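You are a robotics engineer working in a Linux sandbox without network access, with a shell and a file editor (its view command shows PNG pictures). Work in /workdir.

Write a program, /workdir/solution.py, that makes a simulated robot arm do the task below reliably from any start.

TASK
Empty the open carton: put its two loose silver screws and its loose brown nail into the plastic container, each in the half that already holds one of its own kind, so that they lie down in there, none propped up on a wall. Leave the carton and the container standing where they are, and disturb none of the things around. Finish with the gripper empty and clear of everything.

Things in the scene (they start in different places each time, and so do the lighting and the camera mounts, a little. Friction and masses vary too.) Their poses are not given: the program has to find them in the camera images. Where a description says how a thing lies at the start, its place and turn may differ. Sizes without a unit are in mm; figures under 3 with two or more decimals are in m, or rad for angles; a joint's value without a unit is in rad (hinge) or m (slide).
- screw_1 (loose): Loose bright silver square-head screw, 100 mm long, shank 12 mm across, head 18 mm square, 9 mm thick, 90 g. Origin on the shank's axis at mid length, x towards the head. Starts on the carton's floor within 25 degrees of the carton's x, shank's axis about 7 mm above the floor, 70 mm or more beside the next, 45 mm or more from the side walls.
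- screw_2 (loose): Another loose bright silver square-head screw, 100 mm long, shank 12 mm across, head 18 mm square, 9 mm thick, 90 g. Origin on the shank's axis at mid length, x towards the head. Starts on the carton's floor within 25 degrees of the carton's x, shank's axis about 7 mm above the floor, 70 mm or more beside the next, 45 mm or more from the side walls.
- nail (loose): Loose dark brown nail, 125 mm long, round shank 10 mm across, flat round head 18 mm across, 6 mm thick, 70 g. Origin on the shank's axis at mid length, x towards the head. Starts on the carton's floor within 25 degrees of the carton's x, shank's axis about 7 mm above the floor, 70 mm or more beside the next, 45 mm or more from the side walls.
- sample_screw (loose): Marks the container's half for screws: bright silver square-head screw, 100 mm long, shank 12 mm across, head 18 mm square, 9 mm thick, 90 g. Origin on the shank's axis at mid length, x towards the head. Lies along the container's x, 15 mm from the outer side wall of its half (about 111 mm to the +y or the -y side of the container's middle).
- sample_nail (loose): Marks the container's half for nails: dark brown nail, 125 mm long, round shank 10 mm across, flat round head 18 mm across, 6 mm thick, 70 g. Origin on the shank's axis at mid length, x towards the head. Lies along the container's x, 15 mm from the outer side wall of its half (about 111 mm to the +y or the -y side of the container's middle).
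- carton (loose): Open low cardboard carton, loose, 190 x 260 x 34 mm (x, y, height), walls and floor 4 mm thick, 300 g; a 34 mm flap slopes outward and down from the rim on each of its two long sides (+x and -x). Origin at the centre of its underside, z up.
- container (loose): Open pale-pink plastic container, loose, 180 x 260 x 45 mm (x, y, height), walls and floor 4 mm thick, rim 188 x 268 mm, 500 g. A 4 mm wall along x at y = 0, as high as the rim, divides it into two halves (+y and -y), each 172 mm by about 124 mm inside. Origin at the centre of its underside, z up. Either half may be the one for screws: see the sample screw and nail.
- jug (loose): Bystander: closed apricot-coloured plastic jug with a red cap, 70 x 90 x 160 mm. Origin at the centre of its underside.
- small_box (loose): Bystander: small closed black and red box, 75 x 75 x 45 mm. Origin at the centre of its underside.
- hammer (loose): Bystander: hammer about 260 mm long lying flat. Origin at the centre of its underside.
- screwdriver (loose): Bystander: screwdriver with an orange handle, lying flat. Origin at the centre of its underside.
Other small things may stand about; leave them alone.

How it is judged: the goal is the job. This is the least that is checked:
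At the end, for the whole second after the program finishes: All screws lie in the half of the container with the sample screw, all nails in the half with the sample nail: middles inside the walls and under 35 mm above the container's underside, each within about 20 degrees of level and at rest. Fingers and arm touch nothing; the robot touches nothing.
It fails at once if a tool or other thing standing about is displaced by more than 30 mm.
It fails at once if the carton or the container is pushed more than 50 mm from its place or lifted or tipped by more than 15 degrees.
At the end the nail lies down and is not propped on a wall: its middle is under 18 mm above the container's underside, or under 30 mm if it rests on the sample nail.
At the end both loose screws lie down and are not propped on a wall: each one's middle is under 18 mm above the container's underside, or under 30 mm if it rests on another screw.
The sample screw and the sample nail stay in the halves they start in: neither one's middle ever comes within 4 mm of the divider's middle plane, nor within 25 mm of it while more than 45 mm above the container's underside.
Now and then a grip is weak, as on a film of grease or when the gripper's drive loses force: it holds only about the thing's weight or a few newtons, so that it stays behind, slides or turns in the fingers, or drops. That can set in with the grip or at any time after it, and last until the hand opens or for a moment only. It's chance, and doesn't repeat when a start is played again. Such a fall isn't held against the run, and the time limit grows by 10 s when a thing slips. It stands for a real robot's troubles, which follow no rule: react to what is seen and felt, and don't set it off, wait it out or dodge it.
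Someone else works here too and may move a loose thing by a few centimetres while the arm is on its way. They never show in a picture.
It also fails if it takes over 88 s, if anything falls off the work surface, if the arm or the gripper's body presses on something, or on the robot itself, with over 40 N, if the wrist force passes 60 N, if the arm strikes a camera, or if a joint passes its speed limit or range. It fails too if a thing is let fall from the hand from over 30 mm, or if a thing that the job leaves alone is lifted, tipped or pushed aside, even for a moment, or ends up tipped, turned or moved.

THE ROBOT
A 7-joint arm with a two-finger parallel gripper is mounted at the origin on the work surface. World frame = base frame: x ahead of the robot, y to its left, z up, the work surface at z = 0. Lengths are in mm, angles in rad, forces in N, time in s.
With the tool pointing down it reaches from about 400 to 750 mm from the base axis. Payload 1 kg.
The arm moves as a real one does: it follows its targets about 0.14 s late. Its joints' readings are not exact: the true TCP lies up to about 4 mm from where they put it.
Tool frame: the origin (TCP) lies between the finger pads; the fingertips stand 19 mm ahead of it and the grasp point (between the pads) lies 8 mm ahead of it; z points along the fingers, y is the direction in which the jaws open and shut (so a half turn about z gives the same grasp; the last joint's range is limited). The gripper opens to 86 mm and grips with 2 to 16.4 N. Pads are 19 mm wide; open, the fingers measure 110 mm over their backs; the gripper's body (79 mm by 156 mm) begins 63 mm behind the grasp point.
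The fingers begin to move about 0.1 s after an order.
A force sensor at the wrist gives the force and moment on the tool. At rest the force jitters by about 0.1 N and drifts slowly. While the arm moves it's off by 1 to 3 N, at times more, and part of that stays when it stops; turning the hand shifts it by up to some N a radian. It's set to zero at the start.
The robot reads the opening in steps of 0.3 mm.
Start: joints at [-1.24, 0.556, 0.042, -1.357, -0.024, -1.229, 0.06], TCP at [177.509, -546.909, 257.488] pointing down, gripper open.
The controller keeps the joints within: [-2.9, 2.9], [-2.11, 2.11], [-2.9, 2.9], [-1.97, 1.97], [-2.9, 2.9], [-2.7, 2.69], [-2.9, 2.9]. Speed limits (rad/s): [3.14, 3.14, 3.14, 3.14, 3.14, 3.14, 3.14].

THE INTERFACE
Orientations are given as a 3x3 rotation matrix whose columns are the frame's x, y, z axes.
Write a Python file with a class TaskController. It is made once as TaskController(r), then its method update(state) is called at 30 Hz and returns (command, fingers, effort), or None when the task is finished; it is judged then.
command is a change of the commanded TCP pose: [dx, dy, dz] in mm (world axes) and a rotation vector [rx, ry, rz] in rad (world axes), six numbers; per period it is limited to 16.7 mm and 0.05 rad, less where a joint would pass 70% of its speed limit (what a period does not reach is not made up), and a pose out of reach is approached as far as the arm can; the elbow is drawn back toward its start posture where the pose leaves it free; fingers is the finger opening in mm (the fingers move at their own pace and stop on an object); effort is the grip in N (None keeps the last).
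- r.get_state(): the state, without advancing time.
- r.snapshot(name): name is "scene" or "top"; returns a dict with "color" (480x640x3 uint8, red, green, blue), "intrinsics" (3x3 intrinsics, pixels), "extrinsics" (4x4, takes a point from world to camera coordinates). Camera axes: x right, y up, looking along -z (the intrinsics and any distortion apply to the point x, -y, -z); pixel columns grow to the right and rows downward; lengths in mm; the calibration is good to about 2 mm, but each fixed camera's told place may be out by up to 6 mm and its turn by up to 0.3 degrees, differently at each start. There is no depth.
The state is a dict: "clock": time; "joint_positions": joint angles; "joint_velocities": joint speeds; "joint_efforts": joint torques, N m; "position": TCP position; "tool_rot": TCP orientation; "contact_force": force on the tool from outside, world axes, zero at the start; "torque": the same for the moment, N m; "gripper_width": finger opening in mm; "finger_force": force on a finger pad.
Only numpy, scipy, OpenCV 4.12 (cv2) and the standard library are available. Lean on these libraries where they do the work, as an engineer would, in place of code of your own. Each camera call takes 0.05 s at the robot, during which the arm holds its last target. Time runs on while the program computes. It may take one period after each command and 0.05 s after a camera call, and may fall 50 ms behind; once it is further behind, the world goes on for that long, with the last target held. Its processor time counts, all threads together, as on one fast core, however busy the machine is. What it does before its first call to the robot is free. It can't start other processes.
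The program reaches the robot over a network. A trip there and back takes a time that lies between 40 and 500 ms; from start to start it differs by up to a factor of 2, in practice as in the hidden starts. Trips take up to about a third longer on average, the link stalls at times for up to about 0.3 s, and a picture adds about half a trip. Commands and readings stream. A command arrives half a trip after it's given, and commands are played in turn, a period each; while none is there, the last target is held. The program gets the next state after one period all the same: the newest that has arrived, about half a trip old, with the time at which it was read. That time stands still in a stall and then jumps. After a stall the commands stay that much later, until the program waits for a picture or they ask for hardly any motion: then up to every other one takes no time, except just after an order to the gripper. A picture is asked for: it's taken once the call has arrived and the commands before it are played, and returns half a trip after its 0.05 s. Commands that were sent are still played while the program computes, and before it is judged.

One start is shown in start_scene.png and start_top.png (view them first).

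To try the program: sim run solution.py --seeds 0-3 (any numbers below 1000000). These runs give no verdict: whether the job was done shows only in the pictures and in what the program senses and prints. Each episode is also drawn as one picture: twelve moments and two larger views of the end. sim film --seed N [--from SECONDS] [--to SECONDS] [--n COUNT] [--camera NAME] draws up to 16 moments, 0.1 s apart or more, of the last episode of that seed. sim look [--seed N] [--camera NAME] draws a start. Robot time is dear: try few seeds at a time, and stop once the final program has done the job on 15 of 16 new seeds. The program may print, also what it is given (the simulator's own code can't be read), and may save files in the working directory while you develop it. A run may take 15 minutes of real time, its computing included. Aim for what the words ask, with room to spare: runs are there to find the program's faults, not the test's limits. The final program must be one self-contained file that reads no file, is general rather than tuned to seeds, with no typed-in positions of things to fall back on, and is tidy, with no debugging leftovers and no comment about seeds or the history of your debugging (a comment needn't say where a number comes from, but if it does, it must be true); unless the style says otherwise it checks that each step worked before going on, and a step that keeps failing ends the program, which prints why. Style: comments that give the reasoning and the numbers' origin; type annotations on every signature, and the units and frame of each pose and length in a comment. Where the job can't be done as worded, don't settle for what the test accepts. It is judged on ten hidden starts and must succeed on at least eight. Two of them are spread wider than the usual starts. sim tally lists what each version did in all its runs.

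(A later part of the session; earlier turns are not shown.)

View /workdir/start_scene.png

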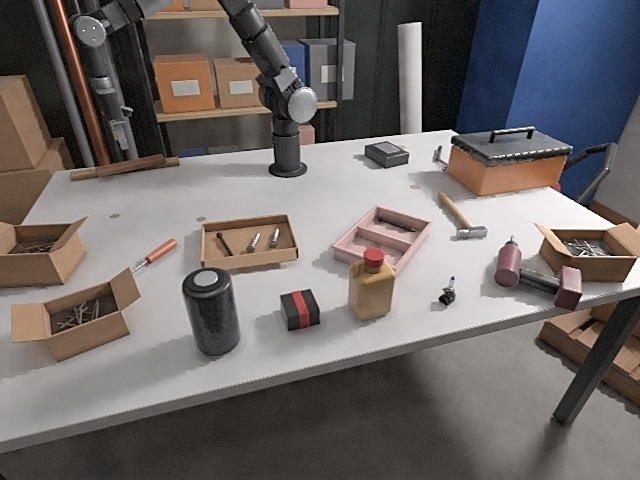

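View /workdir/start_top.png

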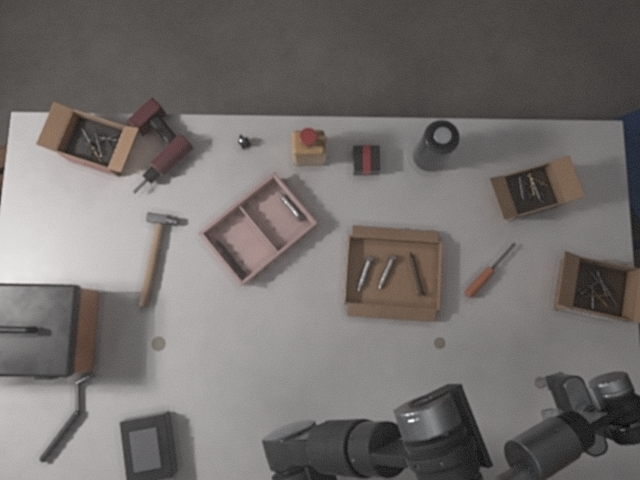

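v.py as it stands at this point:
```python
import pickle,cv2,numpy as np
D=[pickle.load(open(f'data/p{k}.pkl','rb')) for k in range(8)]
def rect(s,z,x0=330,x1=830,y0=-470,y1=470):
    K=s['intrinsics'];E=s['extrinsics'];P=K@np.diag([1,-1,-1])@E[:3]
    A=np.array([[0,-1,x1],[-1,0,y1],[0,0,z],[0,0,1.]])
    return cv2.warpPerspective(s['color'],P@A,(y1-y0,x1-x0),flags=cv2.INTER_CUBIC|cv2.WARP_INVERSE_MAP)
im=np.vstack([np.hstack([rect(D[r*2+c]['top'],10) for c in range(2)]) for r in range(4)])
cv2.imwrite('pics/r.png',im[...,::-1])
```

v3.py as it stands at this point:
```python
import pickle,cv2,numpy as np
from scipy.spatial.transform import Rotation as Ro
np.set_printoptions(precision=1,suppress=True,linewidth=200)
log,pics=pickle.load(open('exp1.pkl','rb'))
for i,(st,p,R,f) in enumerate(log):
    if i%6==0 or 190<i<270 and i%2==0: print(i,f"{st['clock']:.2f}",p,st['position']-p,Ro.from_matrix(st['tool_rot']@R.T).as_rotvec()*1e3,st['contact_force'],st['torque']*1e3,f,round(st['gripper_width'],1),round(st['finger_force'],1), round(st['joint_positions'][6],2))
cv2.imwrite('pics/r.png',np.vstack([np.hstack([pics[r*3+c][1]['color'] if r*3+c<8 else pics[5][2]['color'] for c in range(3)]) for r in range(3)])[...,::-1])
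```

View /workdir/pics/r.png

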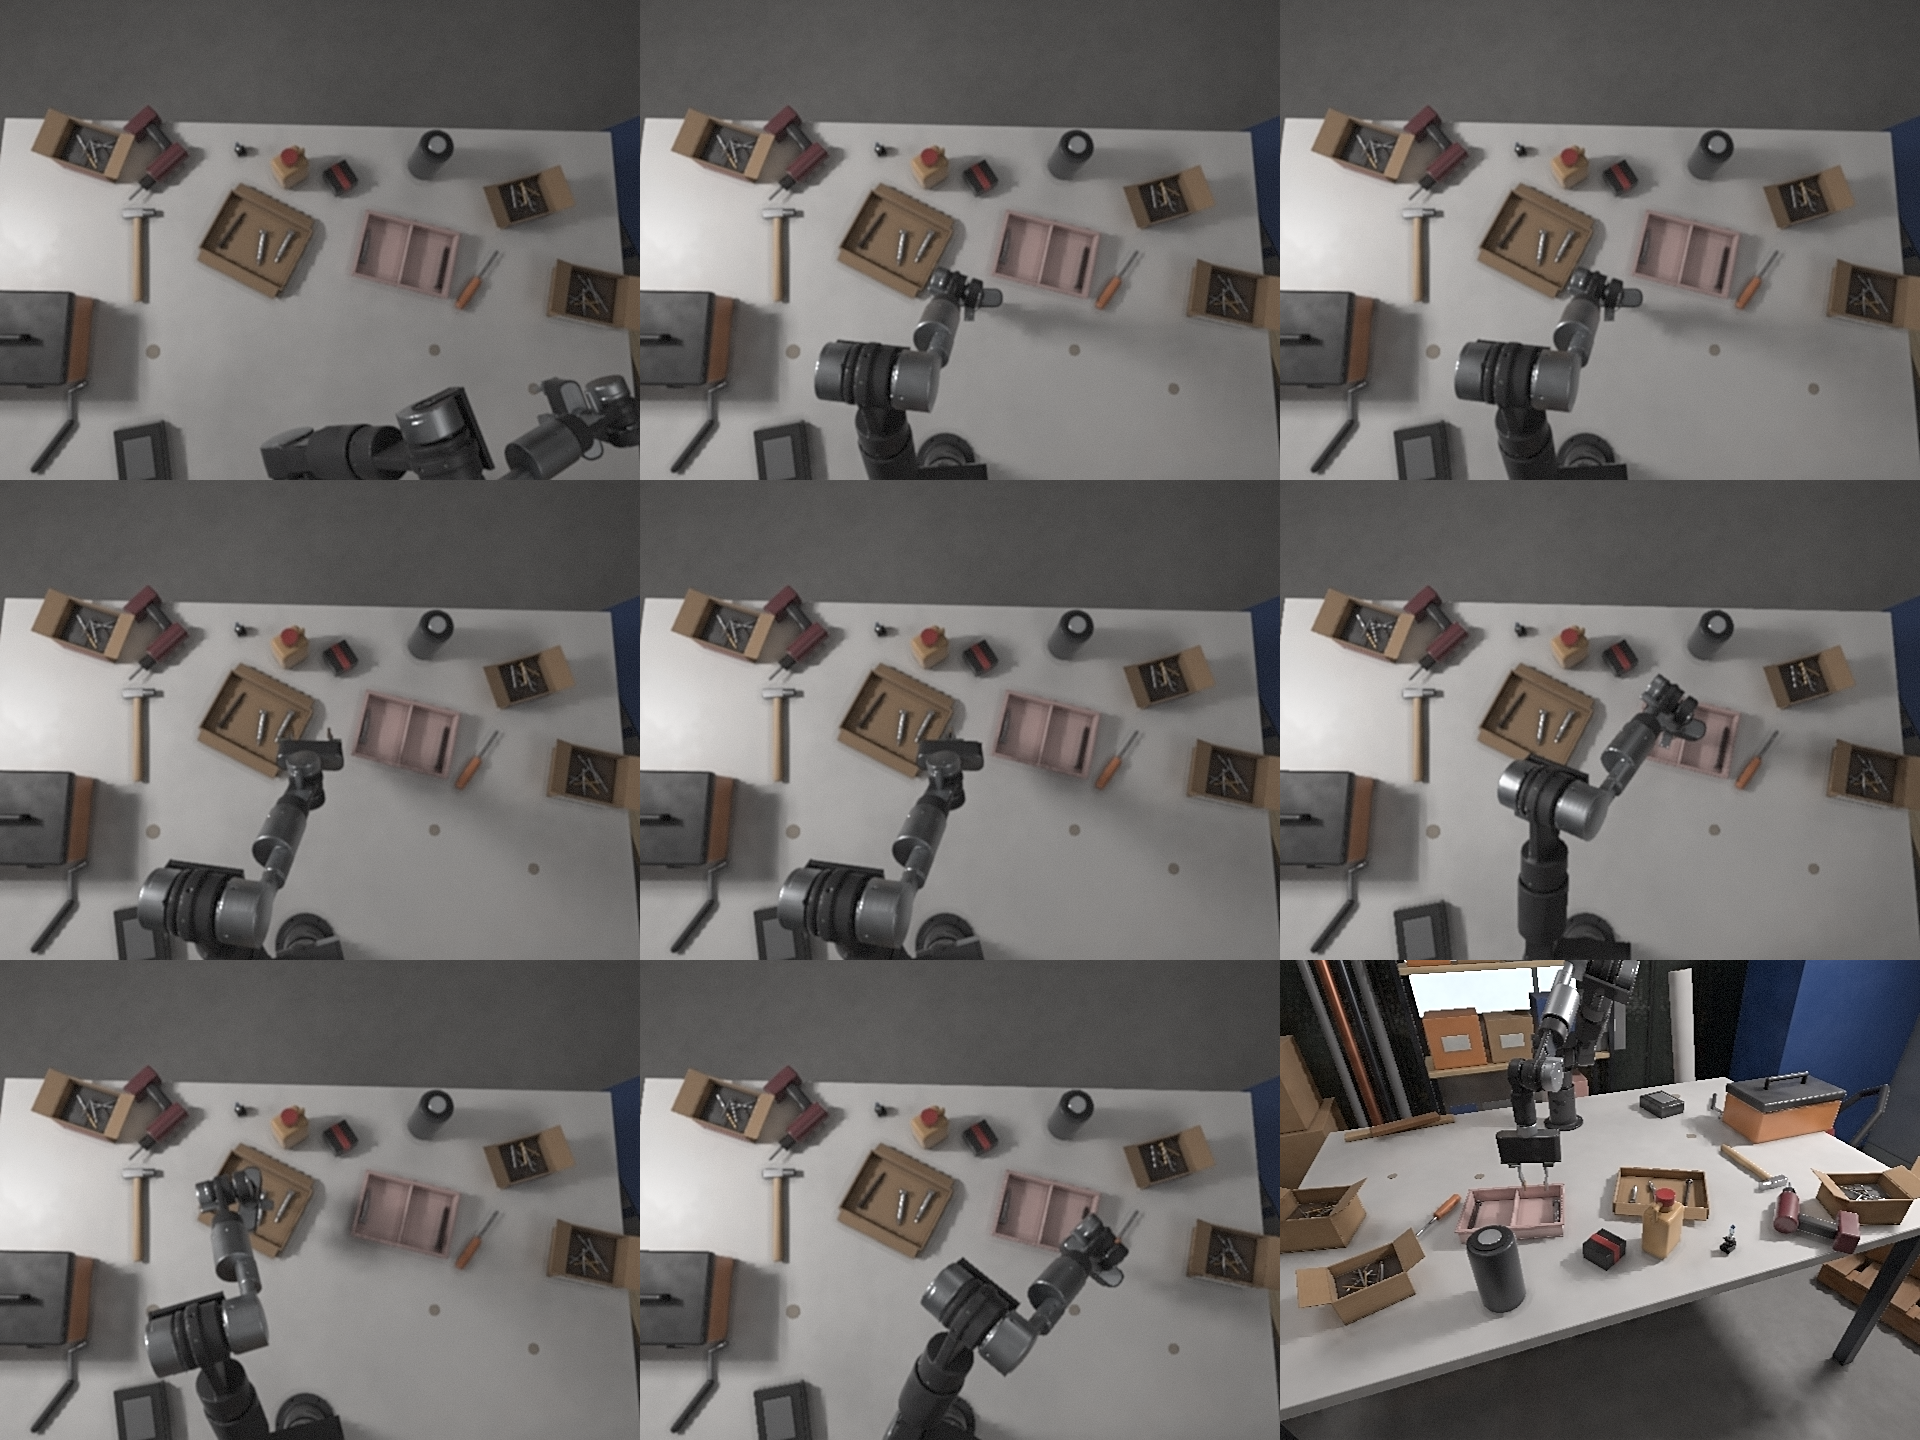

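```bash
cd /workdir; cat > vis.py <<'E'
from __future__ import annotations

from dataclasses import dataclass, replace
from typing import Any, Callable, Generator, Optional

import cv2
import numpy as np
from scipy.optimize import minimize
from scipy.spatial.transform import Rotation

cv2.setNumThreads(1)  # all threads count as processor time, so more of them gain nothing

Array = np.ndarray

# ---------------------------------------------------------------- the things (mm, from the task)
FLOOR_Z = 4.0  # top of either box's floor, above the table
AXIS_Z = FLOOR_Z + 7.0  # a lying part's axis, above the table
HEAD_WIDTH = 18.0
SAMPLE_Y = 111.0  # a sample's distance from the divider


@dataclass(frozen=True)
class Kind:
    """A kind of part; lengths in mm."""

    name: str
    length: float
    shank: float  # diameter
    head: float  # thickness
    balance: float  # centre of mass, from mid length towards the head (worked out from the volumes)
    total: int  # how many there are, the sample included


SCREW = Kind("screw", 100.0, 12.0, 9.0, 6.5, 3)
NAIL = Kind("nail", 125.0, 10.0, 6.0, 5.8, 2)


@dataclass(frozen=True)
class Shape:
    """A box; half sizes (x, y) in its own frame and heights above the table, in mm."""

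    name: str
    base: tuple[float, float]  # outside of the walls
    outline: tuple[float, float]  # widest part: the flaps' edges or the rim
    outline_z: tuple[float, float]  # height of that on the x sides and on the y sides
    inside: tuple[float, float]
    height: float
    divided: bool


# The flaps' reach (30 mm) and the height of their edges are estimated from pictures.
CARTON = Shape("carton", (95.0, 130.0), (125.0, 130.0), (20.0, 34.0), (91.0, 126.0), 34.0, False)
CONTAINER = Shape("container", (90.0, 130.0), (94.0, 134.0), (45.0, 45.0), (86.0, 126.0), 45.0, True)


def turn(yaw: float) -> Array:
    """2x2 rotation by yaw (rad)."""
    c, s = np.cos(yaw), np.sin(yaw)
    return np.array([[c, -s], [s, c]])


def fold(angle: float) -> float:
    """The angle (rad) brought within a quarter turn of zero by half turns."""
    return (angle + np.pi / 2) % np.pi - np.pi / 2


@dataclass(frozen=True, eq=False)
class Pose:
    """A frame on the table: origin (mm) and yaw (rad) in the world as the top camera sees it."""

    xy: Array
    yaw: float

    def to_world(self, points: Array) -> Array:
        """Points (mm) from this frame to the world."""
        return np.asarray(points) @ turn(self.yaw).T + self.xy

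    def to_local(self, points: Array) -> Array:
        """Points (mm) from the world to this frame."""
        return (np.asarray(points) - self.xy) @ turn(self.yaw)


@dataclass(frozen=True, eq=False)
class Part:
    """A screw or nail: pose at mid length with x towards the head, and how clearly it shows."""

    kind: Kind
    pose: Pose
    score: float

    def axis(self, count: int = 26) -> Array:
        """Evenly spaced points from tip to head (world, mm)."""
        along = np.linspace(-0.5, 0.5, count) * self.kind.length
        return self.pose.to_world(np.outer(along, [1.0, 0.0]))


# ---------------------------------------------------------------- vision
CELL = 2.0  # mm per map cell; a camera pixel covers about 2.8 mm of the table
MAP_ORIGIN = np.array([160.0, -640.0])  # world x, y (mm) of cell 0, 0: the map spans the reach ahead
MAP_SIZE = (368, 640)  # cells along x (columns) and y (rows)
BOX_RED = 0.07  # log(R/G) is 0 on the table and 0.15 to 0.3 on both boxes


def disc(diameter: float) -> Array:
    """A round structuring element, diameter in mm."""
    cells = int(diameter / CELL) | 1
    return cv2.getStructuringElement(cv2.MORPH_ELLIPSE, (cells, cells))


def sample(layer: Array, points: Array) -> Array:
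    """A map layer's values at world points (..., 2; mm)."""
    cells = ((points - MAP_ORIGIN) / CELL).astype(np.float32).reshape(1, -1, 2)
    return cv2.remap(layer, cells, None, cv2.INTER_LINEAR).reshape(points.shape[:-1])


def polish(score: Callable[[Pose], float], start: Pose) -> tuple[Pose, float]:
    """The pose near start with the best score, and that score."""

    def pose_at(step: Array) -> Pose:  # 0.01 rad moves an outline about as far as 1 mm does
        return Pose(start.xy + step[:2], start.yaw + 0.01 * step[2])

    options = {"initial_simplex": np.vstack([np.zeros(3), 4 * np.eye(3)]), "xatol": 0.3, "fatol": 1.0}
    best = minimize(lambda step: -score(pose_at(step)), np.zeros(3), method="Nelder-Mead", options=options)
    return pose_at(best.x), -float(best.fun)


class TopView:
    """One picture of the top camera, redrawn as a map of the plane of the parts' axes."""

    def __init__(self, shot: dict[str, Array]) -> None:
        self.eye = np.linalg.inv(shot["extrinsics"])[:3, 3]  # camera's place, world, mm
        project = shot["intrinsics"] @ np.diag([1.0, -1.0, -1.0]) @ shot["extrinsics"][:3]
        plane = np.array([[CELL, 0, MAP_ORIGIN[0]], [0, CELL, MAP_ORIGIN[1]], [0, 0, AXIS_Z], [0, 0, 1]])
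        rgb = cv2.warpPerspective(shot["color"].astype(np.float32), project @ plane, MAP_SIZE,
                                  flags=cv2.INTER_LINEAR | cv2.WARP_INVERSE_MAP,
                                  borderMode=cv2.BORDER_REPLICATE)
        # Ratios of channels do not change in shadow. Most of the map is grey table, so the
        # medians give the colour of the light.
        r, g, b = cv2.split(np.log(cv2.GaussianBlur(rgb, (0, 0), 0.7) + 4.0))
        self.light = g
        self.red = r - g - np.median((r - g)[::4, ::4])
        yellow = g - b - np.median((g - b)[::4, ::4])
        tint = np.clip(self.red / (2 * BOX_RED), 0, 1)
        brown = cv2.GaussianBlur(yellow - 0.6 * self.red, (0, 0), 1.5) > 0  # pink has no yellow in it
        self.material = {CARTON: tint * brown, CONTAINER: tint * ~brown}

    def on_map(self, points: Array, z: Any) -> Array:
        """Where world points (mm) at height z (mm) show on the map."""
        scale = (self.eye[2] - AXIS_Z) / (self.eye[2] - np.asarray(z))
        return self.eye[:2] + (points - self.eye[:2]) * scale[..., None]

    def fit_box(self, shape: Shape, start: Pose) -> tuple[Pose, float]:
        """The box's pose near start, and the share of its outline that shows there."""
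        run = np.linspace(-0.9, 0.9, 24)
        normals, upper, lower, heights = [], [], [], []
        for axis in (0, 1):
            for side in (-1.0, 1.0):
                normal, along = np.eye(2)[axis] * side, np.outer(run * shape.base[1 - axis], np.eye(2)[1 - axis])
                normals.append(np.tile(normal, (len(run), 1)))
                upper.append(along + normal * shape.outline[axis])
                lower.append(along + normal * shape.base[axis])
                heights.append(np.full(len(run), shape.outline_z[axis]))
        normals, upper, lower, heights = map(np.concatenate, (normals, upper, lower, heights))
        layer = cv2.GaussianBlur(self.material[shape], (0, 0), 1.2)

        def score(pose: Pose) -> float:
            out = normals @ turn(pose.yaw).T
            top, foot = self.on_map(pose.to_world(upper), heights), self.on_map(pose.to_world(lower), 0.0)
            # On the side towards the camera a wall's foot shows beyond the rim.
            edge = np.where((np.sum((foot - top) * out, axis=1) > 0)[:, None], foot, top)
            values = sample(layer, edge + np.array([-6.0, -3.0, 3.0, 6.0])[:, None, None] * out)
            return float(values[:2].mean() - values[2:].mean())

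        return polish(score, start)

    def find_box(self, shape: Shape, near: Optional[Pose] = None) -> tuple[Pose, float]:
        """Search the map for a box, or only the surroundings of where it was. Returns as fit_box."""
        step = 4  # map cells per cell of the coarse search
        coarse = cv2.resize(self.material[shape], None, fx=1 / step, fy=1 / step, interpolation=cv2.INTER_AREA)
        offsets = (np.dstack(np.meshgrid(np.arange(-26, 27), np.arange(-26, 27))) * step * CELL)
        places = MAP_ORIGIN + (np.dstack(np.meshgrid(*map(np.arange, coarse.shape[::-1]))) * step + 1.5) * CELL
        allowed = True if near is None else np.linalg.norm(places - near.xy, axis=2) < 90.0
        yaws = np.radians(np.arange(0, 180, 5)) if near is None else near.yaw + np.radians(np.arange(-25, 26, 5))
        found = []
        for yaw in yaws:
            beyond = np.max(np.abs(offsets @ turn(yaw)) - shape.outline, axis=2)
            kernel = np.interp(beyond, [0.0, 8.0, 24.0, 32.0], [1.0, -1.0, -1.0, 0.0]).astype(np.float32)
            match = cv2.filter2D(coarse, -1, kernel, borderType=cv2.BORDER_CONSTANT) * allowed
            best = np.unravel_index(match.argmax(), match.shape)
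            found.append((match[best], Pose(places[best], yaw)))
        pose, seen = self.fit_box(shape, max(found, key=lambda entry: entry[0])[1])
        return self.on_table(pose), seen

    def on_table(self, p):
        return p
E
cat > t1.py <<'E'
import pickle,time
from vis import *
D=[pickle.load(open(f'data/p{k}.pkl','rb')) for k in range(8)]
log,pics=pickle.load(open('exp1.pkl','rb'))
shots=[d['top'] for d in D]+[p[1] for p in pics[5:]]
ims=[]
for s in shots:
    t=time.time(); v=TopView(s); t1=time.time()
    out=[]
    for sh in (CARTON,CONTAINER):
        p,q=v.find_box(sh); p2,q2=v.fit_box(sh,Pose(p.xy,p.yaw+np.pi/2))
        out.append((p.xy.round(1),round(np.degrees(p.yaw),1),round(q,2),round(q2,2)))
    print(out,round(t1-t,3),round(time.time()-t1,3))
    for sh in (CARTON,):
        p,q=v.find_box(sh)
        res=[]
        for ox in (119,122,125,128,131):
            res.append([round(v.fit_box(s2,p)[1],2) for oy in (127,130,133) for s2 in [replace(sh,outline=(ox,oy),base=(95,oy))] if v.material.__setitem__(s2,v.material[sh]) is None])
        print('   ',res)
    L=v.light; bh=cv2.morphologyEx(L,cv2.MORPH_BLACKHAT,disc(26)); cl=cv2.morphologyEx(cv2.GaussianBlur(v.red,(0,0),1),cv2.MORPH_CLOSE,disc(36))
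    se=(cl-v.red)/np.maximum(cl,.12)
    ims.append(np.hstack([bh.T[::-1,::-1][40:290,70:570]*250,se.T[::-1,::-1][40:290,70:570]*250]))
ims.append(ims[0]*0)
cv2.imwrite('pics/r.png',np.hstack([np.vstack(ims[:6]),np.vstack(ims[6:])]).clip(0,255).astype(np.uint8))
E
python3 t1.py
```

View /workdir/pics/r.png

```text
[(array([ 585.3, -244.1]), np.float64(38.1), 0.59, 0.4), (array([514.9, 140.9]), np.float64(175.0), 0.4, 0.05)] 0.017 0.112
    [[0.39, 0.46, 0.44], [0.44, 0.51, 0.49], [0.53, 0.59, 0.58], [0.55, 0.61, 0.59], [0.49, 0.55, 0.53]]
[(array([ 522.7, -212.4]), np.float64(41.2), 0.55, 0.37), (array([567.4, 181.2]), np.float64(141.6), 0.4, 0.16)] 0.018 0.107
    [[0.41, 0.42, 0.37], [0.5, 0.5, 0.46], [0.55, 0.55, 0.51], [0.53, 0.53, 0.49], [0.46, 0.46, 0.42]]
[(array([604.2, 147.6]), np.float64(154.2), 0.59, 0.36), (array([ 568.6, -271.3]), np.float64(166.9), 0.44, 0.04)] 0.005 0.105
    [[0.4, 0.45, 0.42], [0.46, 0.52, 0.49], [0.54, 0.59, 0.56], [0.54, 0.59, 0.56], [0.48, 0.53, 0.5]]
[(array([533.2, 246.8]), np.float64(76.2), 0.55, 0.38), (array([ 595.1, -246.5]), np.float64(160.8), 0.44, 0.04)] 0.009 0.107
    [[0.38, 0.45, 0.45], [0.39, 0.46, 0.46], [0.47, 0.55, 0.55], [0.52, 0.59, 0.59], [0.48, 0.55, 0.55]]
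[(array([560.1, 254.5]), np.float64(93.5), 0.58, 0.35), (array([ 501.8, -223.1]), np.float64(156.3), 0.43, 0.14)] 0.009 0.11
    [[0.45, 0.46, 0.4], [0.52, 0.54, 0.47], [0.57, 0.58, 0.51], [0.55, 0.56, 0.5], [0.49, 0.5, 0.44]]
[(array([ 492.2, -218.6]), np.float64(41.0), 0.55, 0.37), (array([613.5, 153.3]), np.float64(177.1), 0.45, 0.04)] 0.006 0.102
    [[0.41, 0.42, 0.37], [0.5, 0.5, 0.46], [0.55, 0.55, 0.51], [0.53, 0.53, 0.48], [0.46, 0.46, 0.42]]
[(array([ 606.8, -207.1]), np.float64(151.8), 0.52, 0.33), (array([556.1, 121.9]), np.float64(67.0), 0.41, 0.06)] 0.005 0.104
    [[0.37, 0.4, 0.39], [0.43, 0.46, 0.45], [0.49, 0.52, 0.5], [0.48, 0.51, 0.5], [0.43, 0.46, 0.44]]
[(array([616.1,  75.2]), np.float64(84.3), 0.39, 0.32), (array([ 582.7, -256.5]), np.float64(151.9), 0.32, 0.12)] 0.005 0.1
    [[0.32, 0.32, 0.29], [0.36, 0.36, 0.33], [0.39, 0.39, 0.36], [0.38, 0.38, 0.35], [0.34, 0.34, 0.31]]
[(array([605.2, 147.2]), np.float64(154.3), 0.53, 0.34), (array([ 534.1, -320. ]), np.float64(44.5), 0.09, 0.14)] 0.005 0.101
    [[0.41, 0.46, 0.43], [0.43, 0.49, 0.46], [0.48, 0.53, 0.5], [0.48, 0.53, 0.49], [0.44, 0.48, 0.45]]
[(array([605.1, 147.4]), np.float64(153.9), 0.44, 0.31), (array([ 568.5, -270.2]), np.float64(166.9), 0.42, 0.15)] 0.005 0.103
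    [[0.35, 0.38, 0.36], [0.37, 0.4, 0.38], [0.41, 0.44, 0.42], [0.4, 0.43, 0.41], [0.37, 0.4, 0.37]]
[(array([604.1, 147.5]), np.float64(154.1), 0.59, 0.37), (array([ 569.6, -269.2]), np.float64(167.0), 0.34, 0.05)] 0.01 0.103
    [[0.4, 0.46, 0.43], [0.46, 0.51, 0.49], [0.54, 0.59, 0.56], [0.54, 0.6, 0.57], [0.48, 0.53, 0.5]]
```

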